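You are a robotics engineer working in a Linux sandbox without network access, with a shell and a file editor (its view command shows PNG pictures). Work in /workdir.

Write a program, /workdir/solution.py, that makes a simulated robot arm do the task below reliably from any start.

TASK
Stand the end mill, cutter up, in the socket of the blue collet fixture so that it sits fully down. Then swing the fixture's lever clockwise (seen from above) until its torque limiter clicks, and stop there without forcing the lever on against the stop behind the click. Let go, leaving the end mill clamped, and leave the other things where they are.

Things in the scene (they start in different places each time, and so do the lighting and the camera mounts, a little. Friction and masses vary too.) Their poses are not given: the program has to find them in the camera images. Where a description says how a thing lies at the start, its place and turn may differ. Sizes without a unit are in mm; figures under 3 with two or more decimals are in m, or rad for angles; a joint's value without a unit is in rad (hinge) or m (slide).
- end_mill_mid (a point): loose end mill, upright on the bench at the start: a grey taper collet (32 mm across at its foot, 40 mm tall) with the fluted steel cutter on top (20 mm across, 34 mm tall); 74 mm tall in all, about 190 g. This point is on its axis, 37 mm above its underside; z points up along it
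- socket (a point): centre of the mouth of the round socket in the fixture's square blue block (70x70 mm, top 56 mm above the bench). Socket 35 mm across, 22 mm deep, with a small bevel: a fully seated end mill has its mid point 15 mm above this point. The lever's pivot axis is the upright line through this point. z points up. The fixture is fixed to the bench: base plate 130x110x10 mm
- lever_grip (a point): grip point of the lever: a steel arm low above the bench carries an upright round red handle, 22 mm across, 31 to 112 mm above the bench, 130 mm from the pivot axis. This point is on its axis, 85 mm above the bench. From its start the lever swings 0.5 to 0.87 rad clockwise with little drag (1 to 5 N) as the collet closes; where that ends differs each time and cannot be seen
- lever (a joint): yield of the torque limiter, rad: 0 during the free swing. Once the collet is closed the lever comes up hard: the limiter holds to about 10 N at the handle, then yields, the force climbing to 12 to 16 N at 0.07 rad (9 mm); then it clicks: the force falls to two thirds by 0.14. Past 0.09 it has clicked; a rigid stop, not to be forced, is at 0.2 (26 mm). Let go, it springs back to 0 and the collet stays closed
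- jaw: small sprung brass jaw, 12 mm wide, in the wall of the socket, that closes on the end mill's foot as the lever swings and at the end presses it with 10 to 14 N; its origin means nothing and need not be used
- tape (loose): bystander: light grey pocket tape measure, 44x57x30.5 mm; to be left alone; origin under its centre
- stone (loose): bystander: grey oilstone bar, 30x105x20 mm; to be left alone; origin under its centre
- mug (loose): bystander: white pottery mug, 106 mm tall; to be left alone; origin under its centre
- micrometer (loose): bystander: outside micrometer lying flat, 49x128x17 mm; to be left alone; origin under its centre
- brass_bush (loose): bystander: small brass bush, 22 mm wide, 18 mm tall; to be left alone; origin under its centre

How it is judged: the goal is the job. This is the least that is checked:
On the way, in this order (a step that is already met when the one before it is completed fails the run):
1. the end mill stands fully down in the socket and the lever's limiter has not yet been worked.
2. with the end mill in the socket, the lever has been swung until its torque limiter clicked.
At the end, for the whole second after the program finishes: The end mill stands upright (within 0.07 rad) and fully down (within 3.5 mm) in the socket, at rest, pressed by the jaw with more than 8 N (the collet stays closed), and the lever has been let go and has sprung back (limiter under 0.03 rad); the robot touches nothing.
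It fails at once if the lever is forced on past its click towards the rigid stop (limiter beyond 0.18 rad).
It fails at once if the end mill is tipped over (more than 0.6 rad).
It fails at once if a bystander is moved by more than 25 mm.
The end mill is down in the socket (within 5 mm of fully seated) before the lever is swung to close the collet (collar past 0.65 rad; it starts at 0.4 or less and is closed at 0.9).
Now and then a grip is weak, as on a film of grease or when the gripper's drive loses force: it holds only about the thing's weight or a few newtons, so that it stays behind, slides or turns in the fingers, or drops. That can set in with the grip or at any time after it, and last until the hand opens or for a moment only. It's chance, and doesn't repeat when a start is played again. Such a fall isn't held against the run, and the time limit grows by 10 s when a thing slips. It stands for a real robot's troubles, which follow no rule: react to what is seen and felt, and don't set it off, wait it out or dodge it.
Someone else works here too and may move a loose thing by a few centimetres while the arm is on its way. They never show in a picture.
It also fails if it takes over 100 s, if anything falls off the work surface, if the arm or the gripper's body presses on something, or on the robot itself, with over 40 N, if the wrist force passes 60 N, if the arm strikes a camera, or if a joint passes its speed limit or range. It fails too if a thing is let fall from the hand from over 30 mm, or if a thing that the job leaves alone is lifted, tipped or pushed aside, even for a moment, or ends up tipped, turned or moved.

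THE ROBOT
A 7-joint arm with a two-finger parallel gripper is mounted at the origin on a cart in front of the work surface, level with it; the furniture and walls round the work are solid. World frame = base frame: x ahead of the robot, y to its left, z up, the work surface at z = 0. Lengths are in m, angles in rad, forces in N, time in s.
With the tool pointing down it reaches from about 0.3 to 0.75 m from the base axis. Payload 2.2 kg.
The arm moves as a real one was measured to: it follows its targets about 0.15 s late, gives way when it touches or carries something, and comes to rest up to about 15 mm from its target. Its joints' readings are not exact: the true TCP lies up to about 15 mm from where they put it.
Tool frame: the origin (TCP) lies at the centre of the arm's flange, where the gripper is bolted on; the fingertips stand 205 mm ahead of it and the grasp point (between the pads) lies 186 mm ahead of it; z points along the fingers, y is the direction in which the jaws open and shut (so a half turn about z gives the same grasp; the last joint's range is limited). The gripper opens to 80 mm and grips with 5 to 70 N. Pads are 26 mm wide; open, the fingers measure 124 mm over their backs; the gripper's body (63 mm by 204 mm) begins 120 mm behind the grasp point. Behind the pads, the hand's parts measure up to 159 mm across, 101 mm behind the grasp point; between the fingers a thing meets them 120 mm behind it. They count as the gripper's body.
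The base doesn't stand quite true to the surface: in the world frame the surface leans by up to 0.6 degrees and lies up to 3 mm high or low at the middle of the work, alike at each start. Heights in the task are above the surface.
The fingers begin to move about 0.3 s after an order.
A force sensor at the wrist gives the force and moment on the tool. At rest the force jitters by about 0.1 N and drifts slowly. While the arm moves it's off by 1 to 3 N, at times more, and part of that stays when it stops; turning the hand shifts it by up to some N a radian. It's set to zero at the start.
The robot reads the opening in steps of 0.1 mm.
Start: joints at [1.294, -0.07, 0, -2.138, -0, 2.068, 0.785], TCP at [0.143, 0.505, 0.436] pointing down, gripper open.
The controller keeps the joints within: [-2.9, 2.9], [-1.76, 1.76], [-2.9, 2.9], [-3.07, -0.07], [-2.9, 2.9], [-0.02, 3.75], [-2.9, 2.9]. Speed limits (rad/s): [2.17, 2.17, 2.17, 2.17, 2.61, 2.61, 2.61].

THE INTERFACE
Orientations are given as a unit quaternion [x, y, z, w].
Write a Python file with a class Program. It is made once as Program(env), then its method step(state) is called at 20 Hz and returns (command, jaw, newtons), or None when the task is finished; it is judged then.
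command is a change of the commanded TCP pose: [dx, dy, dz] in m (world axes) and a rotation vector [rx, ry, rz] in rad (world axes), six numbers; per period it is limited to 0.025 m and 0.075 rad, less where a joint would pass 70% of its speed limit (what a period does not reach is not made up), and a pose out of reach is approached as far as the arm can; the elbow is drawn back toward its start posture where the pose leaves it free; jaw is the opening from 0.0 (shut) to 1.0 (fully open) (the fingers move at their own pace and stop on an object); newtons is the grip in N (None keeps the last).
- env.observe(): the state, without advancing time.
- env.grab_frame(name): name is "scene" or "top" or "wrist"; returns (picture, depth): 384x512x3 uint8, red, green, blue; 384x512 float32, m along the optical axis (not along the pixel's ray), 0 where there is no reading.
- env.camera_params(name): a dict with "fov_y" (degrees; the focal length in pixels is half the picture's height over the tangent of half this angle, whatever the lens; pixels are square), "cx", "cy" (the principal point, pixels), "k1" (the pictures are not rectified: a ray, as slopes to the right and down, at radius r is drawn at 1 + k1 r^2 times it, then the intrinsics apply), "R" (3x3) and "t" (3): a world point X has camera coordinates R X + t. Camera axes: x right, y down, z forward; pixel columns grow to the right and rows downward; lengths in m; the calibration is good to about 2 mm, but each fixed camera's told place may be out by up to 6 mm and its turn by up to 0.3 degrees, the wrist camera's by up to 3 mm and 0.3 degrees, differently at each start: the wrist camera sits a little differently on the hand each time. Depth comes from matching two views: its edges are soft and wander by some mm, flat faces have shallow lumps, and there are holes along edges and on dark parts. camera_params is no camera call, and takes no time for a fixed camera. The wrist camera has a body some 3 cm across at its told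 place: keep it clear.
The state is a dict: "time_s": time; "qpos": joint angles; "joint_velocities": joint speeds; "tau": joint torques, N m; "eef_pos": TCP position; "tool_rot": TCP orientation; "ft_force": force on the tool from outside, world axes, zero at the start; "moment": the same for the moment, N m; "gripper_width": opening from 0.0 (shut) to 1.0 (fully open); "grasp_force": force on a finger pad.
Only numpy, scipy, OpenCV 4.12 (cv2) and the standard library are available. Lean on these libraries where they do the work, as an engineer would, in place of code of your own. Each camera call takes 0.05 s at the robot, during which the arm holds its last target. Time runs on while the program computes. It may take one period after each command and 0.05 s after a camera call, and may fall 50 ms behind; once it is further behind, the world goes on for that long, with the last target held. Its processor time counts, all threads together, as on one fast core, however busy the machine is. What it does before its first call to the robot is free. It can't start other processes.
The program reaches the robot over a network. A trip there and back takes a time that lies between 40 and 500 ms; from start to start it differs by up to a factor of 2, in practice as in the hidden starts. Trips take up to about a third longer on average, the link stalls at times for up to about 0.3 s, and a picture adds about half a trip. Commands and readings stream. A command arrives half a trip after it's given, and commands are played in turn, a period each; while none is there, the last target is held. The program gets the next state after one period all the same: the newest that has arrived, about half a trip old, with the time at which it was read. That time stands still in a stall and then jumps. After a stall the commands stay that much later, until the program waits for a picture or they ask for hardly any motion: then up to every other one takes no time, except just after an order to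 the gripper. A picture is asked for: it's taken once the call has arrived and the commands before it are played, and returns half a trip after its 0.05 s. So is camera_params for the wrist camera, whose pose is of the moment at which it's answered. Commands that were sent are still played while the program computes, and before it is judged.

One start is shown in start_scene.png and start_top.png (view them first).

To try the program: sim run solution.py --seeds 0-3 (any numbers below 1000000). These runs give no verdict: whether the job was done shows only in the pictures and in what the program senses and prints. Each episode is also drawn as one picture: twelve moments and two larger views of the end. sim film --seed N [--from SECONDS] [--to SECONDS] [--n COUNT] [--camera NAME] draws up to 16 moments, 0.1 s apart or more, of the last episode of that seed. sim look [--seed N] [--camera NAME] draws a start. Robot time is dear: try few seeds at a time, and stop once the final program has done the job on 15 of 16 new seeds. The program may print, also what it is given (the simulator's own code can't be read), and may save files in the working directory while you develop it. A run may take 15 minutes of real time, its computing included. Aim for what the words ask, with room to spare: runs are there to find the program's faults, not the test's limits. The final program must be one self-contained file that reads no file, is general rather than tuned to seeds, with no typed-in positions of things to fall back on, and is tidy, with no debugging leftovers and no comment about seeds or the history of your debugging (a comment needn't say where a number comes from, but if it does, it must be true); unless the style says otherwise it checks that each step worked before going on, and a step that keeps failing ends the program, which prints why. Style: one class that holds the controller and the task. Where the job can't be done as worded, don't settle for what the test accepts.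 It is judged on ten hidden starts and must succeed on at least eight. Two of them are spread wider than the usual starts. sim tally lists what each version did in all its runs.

```bash
cd /workdir; ls -la; sim --help; nproc; python3 -V
```

View /workdir/start_scene.png

View /workdir/start_top.png

```text
total 608
drwxr-xr-x  3 agent agent   4096 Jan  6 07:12 .
drwxr-xr-x 23 root  root    4096 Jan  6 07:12 ..
drwxr-xr-x  2 agent agent   4096 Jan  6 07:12 pics
-rw-r--r--  1 agent agent 326841 Jan  1  1970 start_scene.png
-rw-r--r--  1 agent agent 278565 Jan  1  1970 start_top.png
usage: sim [-h] {run,look,film,tally} ...

positional arguments:
  {run,look,film,tally}

options:
  -h, --help            show this help message and exit
4
Python 3.13.15
```

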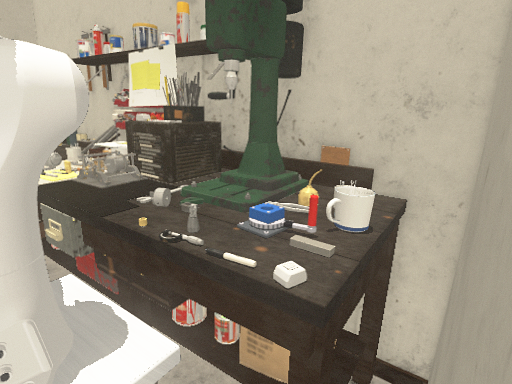

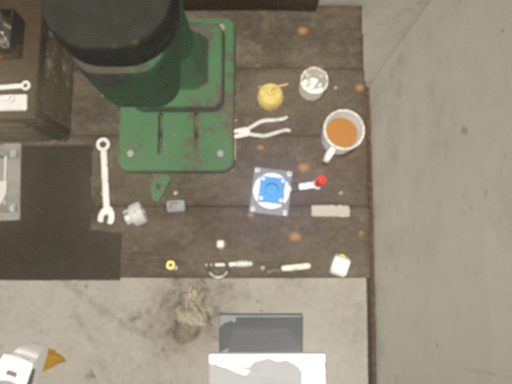

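```bash
cd /workdir; for c in run look film tally; do sim $c --help; done; ls pics; for s in 1 2 3; do sim look --seed $s; done; sim look --seed 1 --camera wrist; ls pics
```

```text
usage: sim run [-h] [--seeds SEEDS] [--film] program

positional arguments:
  program

options:
  -h, --help     show this help message and exit
  --seeds SEEDS
  --film
usage: sim look [-h] [--seed SEED] [--camera CAMERA]

options:
  -h, --help       show this help message and exit
  --seed SEED
  --camera CAMERA
usage: sim film [-h] [--seed SEED] [--from START] [--to STOP] [--n N]
                [--camera CAMERA]

options:
  -h, --help       show this help message and exit
  --seed SEED
  --from START
  --to STOP
  --n N
  --camera CAMERA
usage: sim tally [-h] [program]

positional arguments:
  program

options:
  -h, --help  show this help message and exit
picture: /workdir/pics/look_1.png
picture: /workdir/pics/look_2.png
picture: /workdir/pics/look_3.png
picture: /workdir/pics/look_4.png
look_1.png
look_2.png
look_3.png
look_4.png
```

View /workdir/pics/look_1.png

View /workdir/pics/look_2.png

View /workdir/pics/look_4.png

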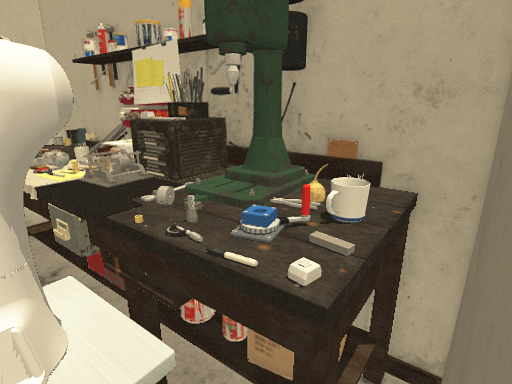

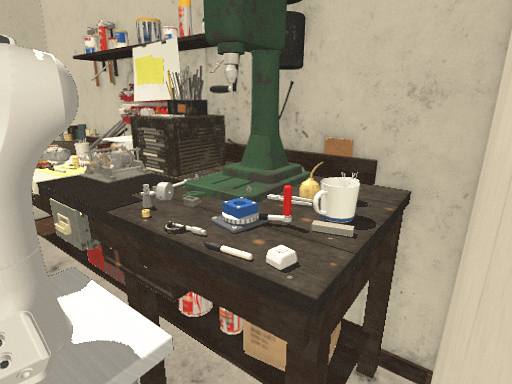

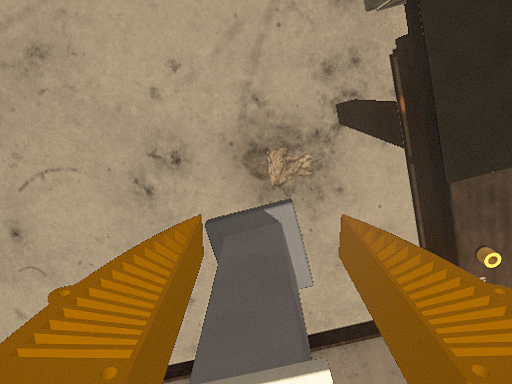

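```bash
cd /workdir; mkdir -p d; cat > probe.py <<'E'
import numpy as np, pickle, time, os
class Program:
    def __init__(s, env):
        s.env=env
    def step(s, st):
        e=s.env; out={'st':st}
        for c in ('top','scene','wrist'):
            out[c]=(e.grab_frame(c), e.camera_params(c)); print(c,e.observe()['time_s'])
        n=len(os.listdir('/workdir/d'))
        pickle.dump(out,open('/workdir/d/p%d_%d.pkl'%(n,os.getpid()),'wb'))
        print(st); print({c:out[c][1] for c in ('top','scene','wrist')})
        return None
E
sim run probe.py --seeds 0-5; ls d
```

```text
seed 0: ran (2.43 s)
  peaks (forces smoothed over 0.04 s; joint_speed as a share of its limit): {'wrist_N': 0.04, 'joint_speed': 0.0}
  printed:
    top 0.225
    scene 0.5417
    wrist 1.05
    {'time_s': 0.0, 'qpos': array([ 1.29398249e+00, -7.08916922e-02,  3.36145538e-05, -2.14032923e+00,
           -1.00723053e-07,  2.06785633e+00,  7.85032879e-01]), 'joint_velocities': array([-9.32322810e-04, -7.58294245e-04, -6.06407554e-04, -6.50960342e-05,
            4.53341488e-04,  1.34123421e-03,  2.80923786e-04]), 'tau': array([ 5.82484657e-02, -2.77811678e+01,  1.53058020e-02,  2.30324262e+01,
            5.65372017e-01,  2.47862536e+00,  8.13608383e-02]), 'eef_pos': array([0.14330716, 0.50447635, 0.43572384]), 'tool_rot': array([ 7.97900591e-01,  6.02788538e-01, -6.30064035e-04,  4.77573404e-04]), 'ft_force': array([0., 0., 0.]), 'moment': array([-0.00414314, -0.00267994, -0.00623195]), 'grasp_force': 0.0, 'gripper_width': 0.9995652173913044}
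    {'top': {'fov_y': 41.83944093783717, 'cx': 255.13368937006638, 'cy': 193.14554629108684, 'k1': -0.08187624963902271, 'R': array([[ 0.00264922, -0.99997535,  0.00650285],
           [-0.99316412, -0.00338993, -0.11667711],
           [ 0.11669627, -0.00614929, -0.99314861]]), 't': array([0.04475235, 0.6087205 , 1.32047667])}, 'scene': {'fov_y': 64.26229492110642, 'cx': 256.9126868606172, 'cy': 193.66786827005635, 'k1': -0.026784720551972372, 'R': array([[ 0.59191326, -0.80556147, -0.02663464],
           [-0.24672472, -0.14963219, -0.9574639 ],
           [ 0.76731063,  0.57330701, -0.28732121]]), 't': array([-0.32903602,  0.21757871,  0.41142227])}, 'wrist': {'fov_y': 59.179619396048665, 'cx': 254.2296467795741, 'cy': 188.77719464672523, 'k1': -0.027694404997366615, 'R': array([[ 9.61887168e-01, -2.73446385e-01, -3.87038142e-04],
           [-2.64320762e-01, -9.30147220e-01,  2.54873857e-01],
           [-7.00543374e-02, -2.45057591e-01, -9.66974233e-01]]), 't': array([0.01173111, 0.47371363, 0.55460716])}}
seed 1: ran (2.38 s)
  peaks (forces smoothed over 0.04 s; joint_speed as a share of its limit): {'wrist_N': 0.04, 'joint_speed': 0.0}
  printed:
    top 0.225
    scene 0.5
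    wrist 1.0
    {'time_s': 0.0, 'qpos': array([ 1.29400368e+00, -7.08722715e-02,  4.06166027e-06, -2.14035032e+00,
            5.88550665e-06,  2.06791238e+00,  7.84990993e-01]), 'joint_velocities': array([-0.00077502, -0.0003588 ,  0.00144592,  0.0008655 ,  0.00058837,
            0.00052471,  0.00058911]), 'tau': array([ 6.00606618e-02, -2.77676833e+01,  2.17882736e-02,  2.30484779e+01,
            5.77383803e-01,  2.48380434e+00,  8.11497080e-02]), 'eef_pos': array([0.14331218, 0.50447845, 0.43570878]), 'tool_rot': array([ 7.97891331e-01,  6.02800806e-01, -6.26093434e-04,  4.69941211e-04]), 'ft_force': array([0., 0., 0.]), 'moment': array([ 0.00614975, -0.01407034,  0.00416285]), 'grasp_force': 0.0, 'gripper_width': 0.9995652173913044}
    {'top': {'fov_y': 41.83944093783717, 'cx': 255.13368937006638, 'cy': 193.14554629108684, 'k1': -0.08187624963902271, 'R': array([[-0.01925403, -0.99977006,  0.00943979],
           [-0.99555336,  0.01830034, -0.09240455],
           [ 0.09221055, -0.01117697, -0.9956768 ]]), 't': array([0.03987471, 0.57462652, 1.33075916])}, 'scene': {'fov_y': 64.26229492110642, 'cx': 256.9126868606172, 'cy': 193.66786827005635, 'k1': -0.026784720551972372, 'R': array([[ 5.94867837e-01, -8.03823231e-01,  6.84968284e-04],
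           [-2.32946593e-01, -1.73207124e-01, -9.56940530e-01],
           [ 7.69329670e-01,  5.69093582e-01, -2.90283230e-01]]), 't': array([-0.33153567,  0.21674586,  0.38837558])}, 'wrist': {'fov_y': 59.179619396048665, 'cx': 254.2296467795741, 'cy': 188.77719464672523, 'k1': -0.027694404997366615, 'R': array([[ 9.61887096e-01, -2.73446638e-01, -3.87108044e-04],
           [-2.64320997e-01, -9.30147182e-01,  2.54873756e-01],
           [-7.00544391e-02, -2.45057456e-01, -9.66974260e-01]]), 't': array([0.0117314 , 0.47371386, 0.55460659])}}
seed 2: ran (2.66 s)
  peaks (forces smoothed over 0.04 s; joint_speed as a share of its limit): {'wrist_N': 0.04, 'joint_speed': 0.0}
  printed:
    top 0.2833
    scene 0.65
    wrist 1.2583
    {'time_s': 0.0, 'qpos': array([ 1.29403220e+00, -7.08715462e-02,  1.76909283e-05, -2.14033121e+00,
           -1.71699185e-05,  2.06792938e+00,  7.85005116e-01]), 'joint_velocities': array([ 8.13962779e-04,  7.03980613e-05,  9.29137660e-04, -8.49326276e-04,
            4.55578409e-04, -2.41741005e-05,  2.56589715e-04]), 'tau': array([ 5.80052008e-02, -2.77800605e+01,  1.63468165e-03,  2.30322791e+01,
            5.69066229e-01,  2.47954053e+00,  6.67752627e-02]), 'eef_pos': array([0.14329365, 0.50449003, 0.43571877]), 'tool_rot': array([ 7.97879585e-01,  6.02816375e-01, -6.05564284e-04,  4.67757116e-04]), 'ft_force': array([0., 0., 0.]), 'moment': array([ 0.00154879,  0.00808015, -0.00440075]), 'grasp_force': 0.0, 'gripper_width': 0.9995652173913044}
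    {'top': {'fov_y': 41.83944093783717, 'cx': 255.13368937006638, 'cy': 193.14554629108684, 'k1': -0.08187624963902271, 'R': array([[-0.02928597, -0.99956986, -0.00155886],
           [-0.99313078,  0.029274  , -0.11328848],
           [ 0.11328538, -0.00176962, -0.99356091]]), 't': array([0.05178854, 0.59163435, 1.34818536])}, 'scene': {'fov_y': 64.26229492110642, 'cx': 256.9126868606172, 'cy': 193.66786827005635, 'k1': -0.026784720551972372, 'R': array([[ 0.59522619, -0.80352232,  0.00759417],
           [-0.23580155, -0.18369401, -0.954282  ],
           [ 0.76818189,  0.56622292, -0.29881129]]), 't': array([-0.33622493,  0.20839145,  0.41812066])}, 'wrist': {'fov_y': 59.179619396048665, 'cx': 254.2296467795741, 'cy': 188.77719464672523, 'k1': -0.027694404997366615, 'R': array([[ 9.61887224e-01, -2.73446191e-01, -3.87137983e-04],
           [-2.64320542e-01, -9.30147255e-01,  2.54873957e-01],
           [-7.00544081e-02, -2.45057675e-01, -9.66974206e-01]]), 't': array([0.01173236, 0.47371477, 0.55460566])}}
seed 3: ran (2.18 s)
  peaks (forces smoothed over 0.04 s; joint_speed as a share of its limit): {'wrist_N': 0.04, 'joint_speed': 0.0}
  printed:
    top 0.1833
    scene 0.4
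    wrist 0.8083
    {'time_s': 0.0, 'qpos': array([ 1.29401165e+00, -7.08753592e-02, -3.47463164e-06, -2.14033361e+00,
            3.44064997e-05,  2.06790121e+00,  7.85011798e-01]), 'joint_velocities': array([ 2.52454249e-04,  2.82703271e-04,  7.21956077e-05, -5.98865895e-04,
           -6.55843859e-05, -9.46346459e-04,  1.16308169e-04]), 'tau': array([ 7.16954427e-02, -2.77743022e+01,  8.67476973e-03,  2.30199644e+01,
            5.68715658e-01,  2.48736725e+00,  8.39639725e-02]), 'eef_pos': array([0.14331116, 0.50448096, 0.43571718]), 'tool_rot': array([ 7.97901572e-01,  6.02787255e-01, -6.30358707e-04,  4.57136655e-04]), 'ft_force': array([0., 0., 0.]), 'moment': array([-0.00409292, -0.0056899 , -0.00870085]), 'grasp_force': 0.0, 'gripper_width': 0.9995652173913044}
    {'top': {'fov_y': 41.83944093783717, 'cx': 255.13368937006638, 'cy': 193.14554629108684, 'k1': -0.08187624963902271, 'R': array([[-1.24622973e-02, -9.99922054e-01,  7.59535950e-04],
           [-9.94935744e-01,  1.23243785e-02, -9.97545730e-02],
           [ 9.97374368e-02, -1.99886061e-03, -9.95011783e-01]]), 't': array([0.04094376, 0.58869103, 1.34959092])}, 'scene': {'fov_y': 64.26229492110642, 'cx': 256.9126868606172, 'cy': 193.66786827005635, 'k1': -0.026784720551972372, 'R': array([[ 0.61938093, -0.78450011,  0.03044402],
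           [-0.2087126 , -0.20191795, -0.95690553],
           [ 0.75683969,  0.58633499, -0.28879918]]), 't': array([-0.32989662,  0.21105208,  0.41059971])}, 'wrist': {'fov_y': 59.179619396048665, 'cx': 254.2296467795741, 'cy': 188.77719464672523, 'k1': -0.027694404997366615, 'R': array([[ 9.61887143e-01, -2.73446475e-01, -3.87225099e-04],
           [-2.64320796e-01, -9.30147184e-01,  2.54873956e-01],
           [-7.00545612e-02, -2.45057629e-01, -9.66974207e-01]]), 't': array([0.01173168, 0.47371398, 0.55460691])}}
seed 4: ran (2.17 s)
  peaks (forces smoothed over 0.04 s; joint_speed as a share of its limit): {'wrist_N': 0.04, 'joint_speed': 0.0}
  printed:
    top 0.1917
    scene 0.4417
    wrist 0.8
    {'time_s': 0.0, 'qpos': array([ 1.29400867e+00, -7.08713794e-02,  1.17069188e-05, -2.14031662e+00,
            1.03059640e-05,  2.06789977e+00,  7.84965812e-01]), 'joint_velocities': array([-0.00016763, -0.00079048, -0.00020937,  0.0001886 ,  0.00034699,
           -0.00050731,  0.00011352]), 'tau': array([ 6.28443335e-02, -2.77909736e+01,  3.74711039e-03,  2.30347520e+01,
            5.62581409e-01,  2.49729255e+00,  6.35086540e-02]), 'eef_pos': array([0.1433072 , 0.50448621, 0.43572286]), 'tool_rot': array([ 7.97880580e-01,  6.02815049e-01, -6.19045655e-04,  4.62516099e-04]), 'ft_force': array([0., 0., 0.]), 'moment': array([ 0.01616111, -0.01160759,  0.01735519]), 'grasp_force': 0.0, 'gripper_width': 0.9995652173913044}
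    {'top': {'fov_y': 41.83944093783717, 'cx': 255.13368937006638, 'cy': 193.14554629108684, 'k1': -0.08187624963902271, 'R': array([[-0.03280578, -0.99941612,  0.00955029],
           [-0.99239576,  0.03143814, -0.11900546],
           [ 0.11863574, -0.01338174, -0.99284767]]), 't': array([0.04410332, 0.61110489, 1.31141315])}, 'scene': {'fov_y': 64.26229492110642, 'cx': 256.9126868606172, 'cy': 193.66786827005635, 'k1': -0.026784720551972372, 'R': array([[ 0.58833322, -0.80856642,  0.00918478],
           [-0.25642639, -0.19733056, -0.94620619],
           [ 0.76688299,  0.55432932, -0.3234339 ]]), 't': array([-0.33093103,  0.22125066,  0.40076342])}, 'wrist': {'fov_y': 59.179619396048665, 'cx': 254.2296467795741, 'cy': 188.77719464672523, 'k1': -0.027694404997366615, 'R': array([[ 9.61887216e-01, -2.73446216e-01, -3.87016709e-04],
           [-2.64320614e-01, -9.30147303e-01,  2.54873709e-01],
           [-7.00542338e-02, -2.45057466e-01, -9.66974272e-01]]), 't': array([0.01173093, 0.47371365, 0.5546065 ])}}
seed 5: ran (2.9 s)
  peaks (forces smoothed over 0.04 s; joint_speed as a share of its limit): {'wrist_N': 0.04, 'joint_speed': 0.0}
  printed:
    top 0.4333
    scene 0.8667
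    wrist 1.475
    {'time_s': 0.0, 'qpos': array([ 1.29401325e+00, -7.08938492e-02,  6.19677091e-06, -2.14036593e+00,
            1.43315537e-05,  2.06787314e+00,  7.84959394e-01]), 'joint_velocities': array([-3.84230499e-04, -1.26633229e-03,  6.11597430e-04, -8.18651599e-05,
            4.08577277e-04, -1.64855012e-03, -5.10166507e-04]), 'tau': array([ 6.84686681e-02, -2.77942487e+01,  1.61058317e-02,  2.30137575e+01,
            5.60148107e-01,  2.47619169e+00,  8.68636427e-02]), 'eef_pos': array([0.14330316, 0.5044708 , 0.4357094 ]), 'tool_rot': array([ 7.97879486e-01,  6.02816462e-01, -6.41560837e-04,  4.77061192e-04]), 'ft_force': array([0., 0., 0.]), 'moment': array([-0.0013658 ,  0.00365581,  0.00586031]), 'grasp_force': 0.0, 'gripper_width': 0.9995652173913044}
    {'top': {'fov_y': 41.83944093783717, 'cx': 255.13368937006638, 'cy': 193.14554629108684, 'k1': -0.08187624963902271, 'R': array([[-0.01979372, -0.99978479,  0.00621197],
           [-0.9920296 ,  0.0188661 , -0.1245847 ],
           [ 0.12444069, -0.00862845, -0.99218953]]), 't': array([0.04245104, 0.59744572, 1.34060725])}, 'scene': {'fov_y': 64.26229492110642, 'cx': 256.9126868606172, 'cy': 193.66786827005635, 'k1': -0.026784720551972372, 'R': array([[ 0.58230071, -0.81293052, -0.00835757],
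           [-0.21773566, -0.14604251, -0.96501957],
           [ 0.7832733 ,  0.56375132, -0.26204462]]), 't': array([-0.32046059,  0.23026254,  0.37928743])}, 'wrist': {'fov_y': 59.179619396048665, 'cx': 254.2296467795741, 'cy': 188.77719464672523, 'k1': -0.027694404997366615, 'R': array([[ 9.61887163e-01, -2.73446405e-01, -3.87068329e-04],
           [-2.64320771e-01, -9.30147207e-01,  2.54873896e-01],
           [-7.00543812e-02, -2.45057618e-01, -9.66974223e-01]]), 't': array([0.01173238, 0.47371473, 0.55460607])}}
6 run
p0_933.pkl
p1_928.pkl
p2_932.pkl
p3_926.pkl
p4_962.pkl
p5_965.pkl
```

```bash
cd /workdir; cat > an.py <<'E'
import numpy as np, pickle, glob, cv2
def cloud(d,p):
    h,w=d.shape; f=h/2/np.tan(np.radians(p['fov_y'])/2)
    u,v=np.meshgrid(np.arange(w),np.arange(h))
    x=(u-p['cx'])/f;y=(v-p['cy'])/f; a,b=x,y
    for _ in range(5):
        s=1+p['k1']*(a*a+b*b); a,b=x/s,y/s
    return (np.stack([a*d,b*d,d],-1)-p['t'])@p['R']
def hm(z,d,lo=-.01,hi=.12):
    c=cv2.applyColorMap(np.clip((z-lo)/(hi-lo)*255,0,255).astype('u1'),cv2.COLORMAP_TURBO); c[d==0]=0; return c
if __name__=='__main__':
  rows=[];rows2=[]
  for f in sorted(glob.glob('d/p*.pkl')):
    o=pickle.load(open(f,'rb'))
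    (im,d),p=o['top']; P=cloud(d,p); print(-p['R'].T@p['t'], -o['scene'][1]['R'].T@o['scene'][1]['t'])
    rows.append(cv2.resize(np.hstack([im[90:300,80:390,::-1],hm(P[...,2],d)[90:300,80:390]]),None,fx=1.6,fy=1.6))
    (im,d),p=o['scene']; P=cloud(d,p)
    rows2.append(cv2.resize(np.hstack([im[150:300,100:400,::-1],hm(P[...,2],d)[150:300,100:400]]),None,fx=1.6,fy=1.6))
  cv2.imwrite('pics/a.png',np.hstack([np.vstack(rows[:3]),np.vstack(rows[3:])]))
  cv2.imwrite('pics/b.png',np.hstack([np.vstack(rows2[:3]),np.vstack(rows2[3:])]))
  from scipy.spatial.transform import Rotation as Ro
  st=o['st'];p=o['wrist'][1];Rt=Ro.from_quat(st['tool_rot']).as_matrix()
  print(Rt, Rt.T@(-p['R'].T@p['t']-st['eef_pos']), Rt.T@p['R'].T)
  (im,d),p=o['top']; P=cloud(d,p)
  m=(d>0)&(P[...,2]>.13)&(P[...,0]>.2)&(P[...,0]<.9)
  (im,d2),p=o['scene']; Q=cloud(d2,p)
  m2=(d2>0)&(Q[...,2]>.13)&(Q[...,0]>.25)&(Q[...,0]<.9)
  A=np.vstack([P[m],Q[m2]])
  for z in np.arange(.13,.8,.05):
    a=A[(A[:,2]>z)&(A[:,2]<z+.05)&(abs(A[:,1])<.3)]
    if len(a): print(round(z,2),np.percentile(a[:,:2],[.5,99.5],axis=0).round(3).T.tolist())
E
python3 an.py
```

View /workdir/pics/a.png

View /workdir/pics/b.png

```text
[0.45161526 0.03638296 1.40155239] [-0.06237725 -0.45693771  0.33058114]
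[0.45012907 0.04422354 1.37772772] [-0.05107874 -0.44997619  0.3203789 ]
[0.43635727 0.03683254 1.40661036] [-0.07192381 -0.46863348  0.32635673]
[0.45034609 0.05493476 1.38216231] [-0.06724585 -0.46837324  0.31777035]
[0.45232429 0.04241455 1.3743371 ] [-0.05590643 -0.44607511  0.34200874]
[0.42669801 0.04273779 1.40430537] [-0.06034492 -0.44070787  0.31891982]
[[ 2.73223804e-01  9.61950389e-01 -4.48615784e-04]
 [ 9.61949165e-01 -2.73224172e-01 -1.53476154e-03]
 [-1.59893714e-03 -1.22121908e-05 -9.99998722e-01]] [ 0.0750296  -0.01144969  0.0200328 ] [[-2.30452764e-04 -9.67380583e-01 -2.53327365e-01]
 [ 9.99999903e-01 -1.27880729e-04 -4.21365483e-04]
 [ 3.75225099e-04 -2.53327437e-01  9.67380519e-01]]
0.13 [[0.889, 0.9], [0.213, 0.277]]
0.18 [[0.897, 0.9], [0.219, 0.261]]
0.23 [[0.762, 0.896], [0.215, 0.292]]
0.28 [[0.746, 0.89], [0.206, 0.284]]
0.33 [[0.271, 0.9], [0.206, 0.279]]
0.38 [[0.72, 0.86], [0.198, 0.297]]
0.43 [[0.702, 0.834], [0.189, 0.291]]
0.48 [[0.689, 0.897], [0.178, 0.296]]
0.53 [[0.689, 0.895], [0.173, 0.296]]
0.58 [[0.689, 0.896], [0.176, 0.296]]
0.63 [[0.688, 0.896], [0.16, 0.298]]
0.68 [[0.697, 0.804], [0.157, 0.298]]
0.73 [[0.699, 0.786], [0.159, 0.299]]
```

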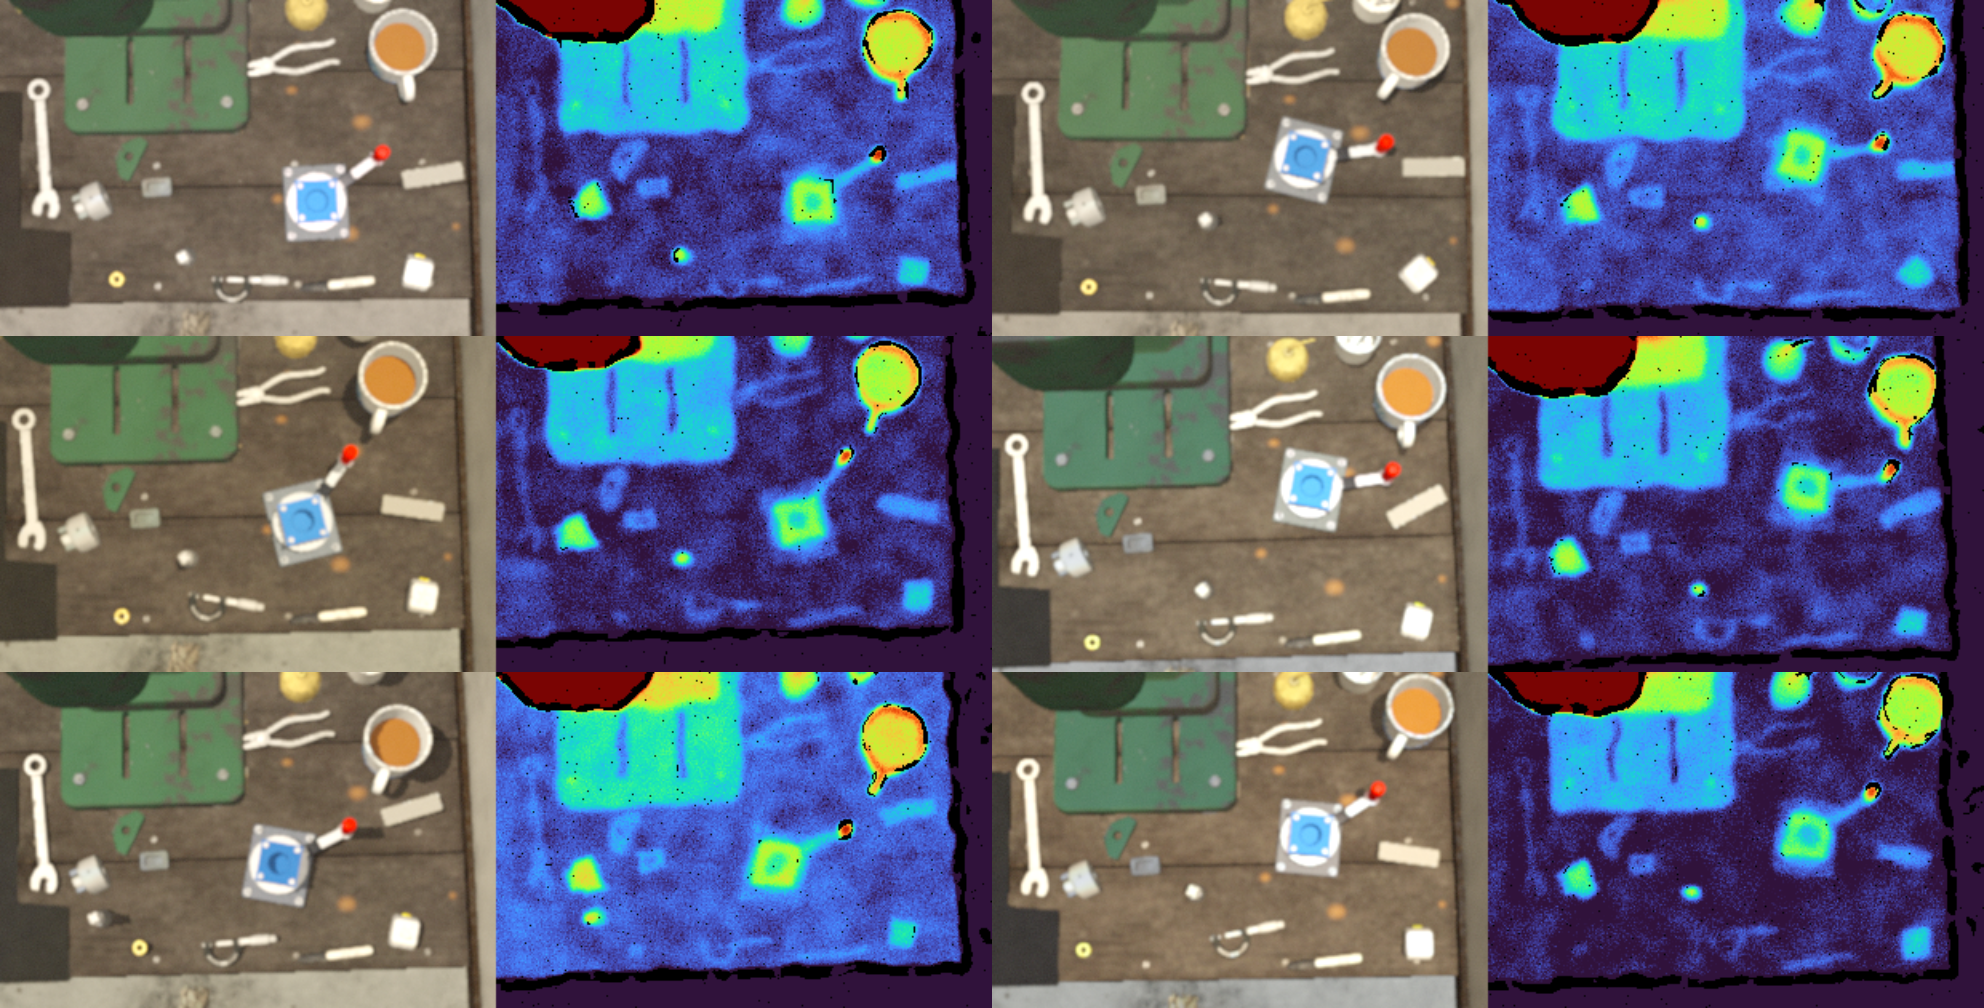

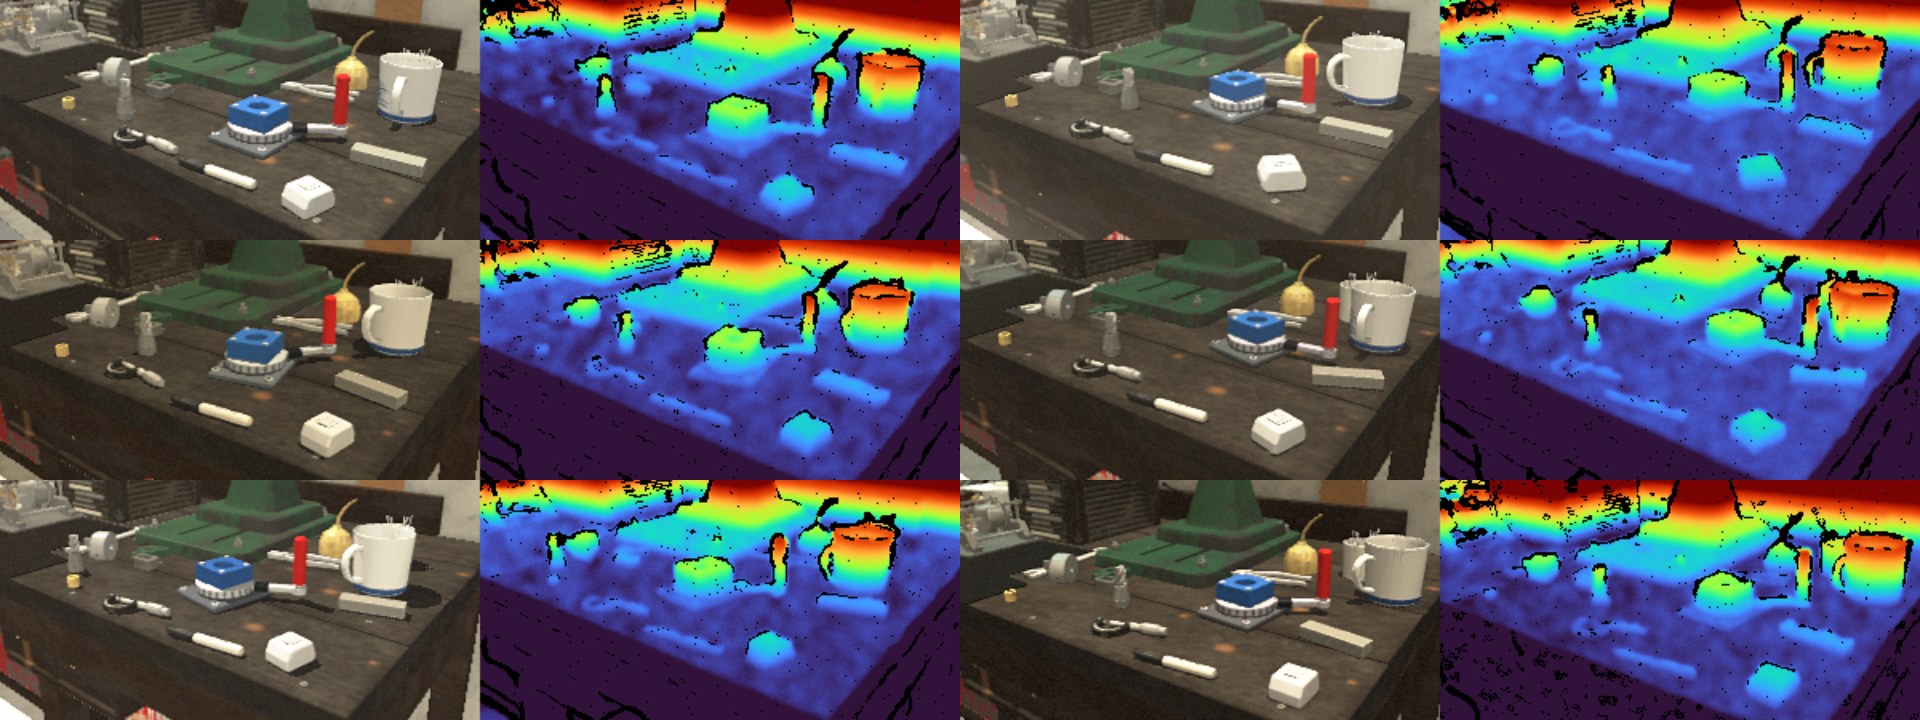

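```bash
cd /workdir; cat > probe2.py <<'E'
import numpy as np, pickle, os, cv2
from scipy.spatial.transform import Rotation as Ro
def cloud(d,p):
    h,w=d.shape; f=h/2/np.tan(np.radians(p['fov_y'])/2)
    u,v=np.meshgrid(np.arange(w),np.arange(h))
    x=(u-p['cx'])/f;y=(v-p['cy'])/f; a,b=x,y
    for _ in range(3):
        s=1+p['k1']*(a*a+b*b); a,b=x/s,y/s
    return (np.stack([a*d,b*d,d],-1)-p['t'])@p['R']
def down(yaw): return Ro.from_euler('z',yaw)*Ro.from_euler('x',np.pi)
class Program:
    def __init__(s, env):
        s.env=env; s.g=s.run(); s.log=[]; s.pics=[]; s.jaw=1.; s.N=40
    def step(s, st):
        s.st=st
        c=next(s.g,None)
        if c is None:
            pickle.dump((s.log,s.pics),open('/workdir/d/q_%d.pkl'%os.getpid(),'wb')); return None
        s.log.append(dict(st,cmd=s.p.copy(),cq=s.r.as_quat()))
        return c,s.jaw,s.N
    def to(s,p,r):
        c=np.r_[p-s.p,(r*s.r.inv()).as_rotvec()]; s.p=p; s.r=r; return c
    def move(s,p,r=None,v=.25):
        r=s.r if r is None else r
        p=np.array(p,float);p0=s.p.copy();r0=s.r; w=(r*r0.inv()).as_rotvec()
        n=int(max(np.linalg.norm(p-p0)/v,np.linalg.norm(w)/.7,.3)*1.5*20)
        for i in range(1,n+1):
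            t=i/n;t=t*t*(3-2*t)
            yield s.to(p0+t*(p-p0),Ro.from_rotvec(w*t)*r0)
    def wait(s,t):
        for _ in range(int(t*20)): yield np.zeros(6)
    def pic(s,n,c='wrist'):
        f=s.env.grab_frame(c);p=s.env.camera_params(c);st=s.env.observe()
        s.pics.append((n,f,p,st)); print(n,round(st['time_s'],2),'err',((st['eef_pos']-s.p)*1e3).round(1),(Ro.from_quat(st['tool_rot'])*s.r.inv()).as_rotvec().round(4),st['ft_force'].round(1),st['gripper_width'])
        return f[0],f[1],cloud(f[1],p)
    def run(s):
        s.p=s.st['eef_pos'].copy(); s.r=Ro.from_quat(s.st['tool_rot'])
        im,d,P=s.pic('top','top'); hsv=cv2.cvtColor(im,cv2.COLOR_RGB2HSV)
        ws=(d>0)&(P[...,0]>.33)&(P[...,0]<.7)&(abs(P[...,1])<.36)&(P[...,2]>-.03)
        z=P[...,2]-np.median(P[ws][:,2])
        B=np.median(P[ws&(abs(hsv[...,0]-105.)<12)&(hsv[...,1]>100)],0)
        H=np.median(P[ws&((hsv[...,0]<6)|(hsv[...,0]>172))&(hsv[...,1]>150)&(z>.05)],0)
        n,l,stt,_=cv2.connectedComponentsWithStats((ws&(z>.04)&(hsv[...,1]<80)).astype('u1'))
        c=[(np.median(P[l==i],0),stt[i,4]) for i in range(1,n) if 15<stt[i,4]<110]
        print(B,H,c); M=min(c,key=lambda a:a[0][0])[0]
        yield from s.move([.35,.28,.42],down(.5))
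        yield from s.move([M[0],M[1],.36],down(0)); yield from s.wait(1); im,d,P=s.pic('mill_hi')
        m=(d>0)&(np.hypot(P[...,0]-M[0],P[...,1]-M[1])<.04)&(P[...,2]<.11)&(P[...,2]>.04)
        zt=np.percentile(P[m][:,2],90); M=np.median(P[m&(P[...,2]>zt-.006)],0); print(M)
        goal=np.array([M[0],M[1],M[2]+.205+.015])
        yield from s.move(goal); yield from s.wait(1); s.pic('mill_lo')
        for k in range(2):
            yield from s.move(s.p+goal-s.st['eef_pos']); yield from s.wait(.8); s.pic('mill_lo2')
        yield from s.move(s.p+[0,0,-.046],v=.06); yield from s.wait(.8); s.pic('open')
        s.jaw=0; yield from s.wait(2); s.pic('closed')
        yield from s.move(s.p+[0,0,.08],v=.1); yield from s.wait(.8); s.pic('lift')
        yield from s.move([B[0]-.04,B[1],s.p[2]]); yield from s.wait(.8); s.pic('side')
        yield from s.move([B[0],B[1],s.p[2]]); yield from s.wait(.8); s.pic('over'); s.pic('sc','scene')
        for ax in range(2):
          for sg in (1,-1):
            for i in range(40): yield s.to(s.p+np.eye(3)[ax]*sg*.00025,s.r)
            yield from s.wait(.5)
        s.pic('over2')
E
sim run probe2.py --seeds 0-1; ls d pics
```

```text
seed 0: ran (34.43 s)
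  peaks (forces smoothed over 0.04 s; joint_speed as a share of its limit): {'wrist_N': 2.86, 'joint_speed': 0.22}
  printed:
    top 0.23 err [0. 0. 0.] [ 0.0001 -0.      0.    ] [ 0.2  0.1 -0.2] 0.9995652173913044
    [ 0.62265793 -0.00738543  0.05071926] [ 0.63786495 -0.13194869  0.08445269] [(array([ 0.65386337, -0.01989464,  0.04943884]), np.int32(76)), (array([0.602489  , 0.02569129, 0.05130377]), np.int32(18)), (array([ 0.58849542, -0.02520883,  0.04920209]), np.int32(21)), (array([0.51272623, 0.15737678, 0.0535681 ]), np.int32(36))]
    mill_hi 4.82 err [-2.8 -0.7 -0.7] [-0.0139  0.0062  0.0159] [ 2.1 -2.3 -0.2] 0.9995652173913044
    [0.52200758 0.1551641  0.07442057]
    mill_lo 6.85 err [ 0.3  1.1 -3.7] [-0.0173  0.0103 -0.0038] [ 2.4 -2.4  0. ] 0.9995652173913044
    mill_lo2 8.65 err [ 1.4  1.4 -4.6] [-0.0081  0.0081 -0.0062] [ 2.4 -2.5 -0.2] 0.9995652173913044
    mill_lo2 10.43 err [ 2.5  1.7 -4.7] [-0.0028  0.0077 -0.0065] [ 2.5 -2.6  0.1] 0.9995652173913044
    open 12.88 err [-1.1  0.6  1.1] [-0.0057  0.0189 -0.0067] [ 2.4 -2.3  0. ] 0.9995652173913044
    closed 15.41 err [-1.   0.5  1.1] [-0.003   0.019  -0.0072] [ 2.2 -2.6  0.9] 0.2048695652173913
    lift 17.92 err [ 1.2  1.5 -6.7] [ 0.0114 -0.0067 -0.0065] [ 2.1 -2.4 -2. ] 0.2048695652173913
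    side 20.32 err [-3.4  1.6 -3.1] [-0.01   -0.0153 -0.0113] [ 2.5 -2.2 -2. ] 0.2048695652173913
    over 22.12 err [-2.8  1.5 -3.6] [-0.0102 -0.0145 -0.0103] [ 2.2 -2.2 -2. ] 0.2048695652173913
    sc 22.56 err [-2.8  1.6 -3.6] [-0.0101 -0.0146 -0.0102] [ 2.3 -2.3 -2. ] 0.2048695652173913
    over2 33.03 err [ 3.7  2.  -5.6] [ 0.0064 -0.0054 -0.0095] [ 2.1 -2.5 -1.9] 0.2048695652173913
seed 1: ran (34.42 s)
  peaks (forces smoothed over 0.04 s; joint_speed as a share of its limit): {'wrist_N': 2.75, 'joint_speed': 0.23}
  printed:
    top 0.23 err [-0.  0.  0.] [0.0001 0.     0.    ] [-0.  -0.1 -0.2] 0.9995652173913044
    [ 0.54118772 -0.00721614  0.04500089] [ 0.6401972  -0.0798467   0.08366426] [(array([ 0.69510942, -0.1294529 ,  0.05197657]), np.int32(22)), (array([ 0.57349298, -0.0294068 ,  0.04226846]), np.int32(21)), (array([0.563233  , 0.02458524, 0.04277278]), np.int32(31)), (array([0.52344645, 0.35343355, 0.04551757]), np.int32(98)), (array([ 0.52181404, -0.04148083,  0.04280302]), np.int32(26)), (array([0.50922861, 0.01501515, 0.04566499]), np.int32(27)), (array([0.48113232, 0.18642998, 0.04842399]), np.int32(42))]
    mill_hi 4.62 err [-2.6 -0.9 -0.5] [-0.0177  0.005   0.0169] [-2.1  0.1 -0.1] 0.9995652173913044
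    [0.49684241 0.18379494 0.07440142]
    mill_lo 6.62 err [-0.8  0.8 -2.4] [-0.0193  0.0078 -0.0087] [-2.4  0.1  0.1] 0.9995652173913044
    mill_lo2 8.47 err [-0.2  1.1 -3.6] [-0.0129  0.0073 -0.0111] [-2.1  0.   0.1] 0.9995652173913044
    mill_lo2 10.27 err [ 0.8  1.5 -4.8] [-0.0091  0.0078 -0.0114] [-2.1  0.2  0. ] 0.9995652173913044
    open 12.72 err [-1.1  0.7  1.2] [-0.0126  0.0167 -0.0111] [-2.2  0.   0. ] 0.9995652173913044
    closed 15.34 err [-1.   0.5  1.2] [-0.0104  0.0172 -0.0117] [-2.1 -0.1  0.5] 0.20321739130434785
    lift 17.85 err [ 0.9  1.6 -6.3] [ 0.0049 -0.0085 -0.0116] [-2.1  0.2 -1.9] 0.20321739130434785
    side 20.35 err [ 4.8  1.7 -6.3] [ 0.001   0.008  -0.0169] [-2.1 -0.1 -2. ] 0.20321739130434785
    over 22.12 err [-2.2  1.7 -3.8] [-0.0056 -0.0148 -0.0146] [-2.3  0.2 -1.9] 0.20321739130434785
    sc 22.49 err [-2.2  1.7 -3.8] [-0.0055 -0.0148 -0.0145] [-2.2  0.2 -1.6] 0.20321739130434785
    over2 33.03 err [ 3.6  2.4 -5.3] [ 0.002  -0.0051 -0.0133] [-2.1 -0.  -1.9] 0.20321739130434785
seed 0 drawn, picture: /workdir/pics/film_8_0.png
seed 1 drawn, picture: /workdir/pics/film_8_1.png
2 run
d:
p0_933.pkl
p1_928.pkl
p2_932.pkl
p3_926.pkl
p4_962.pkl
p5_965.pkl
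q_1030.pkl
q_1031.pkl

pics:
a.png
b.png
film_8_0.png
film_8_1.png
look_1.png
look_2.png
look_3.png
look_4.png
```

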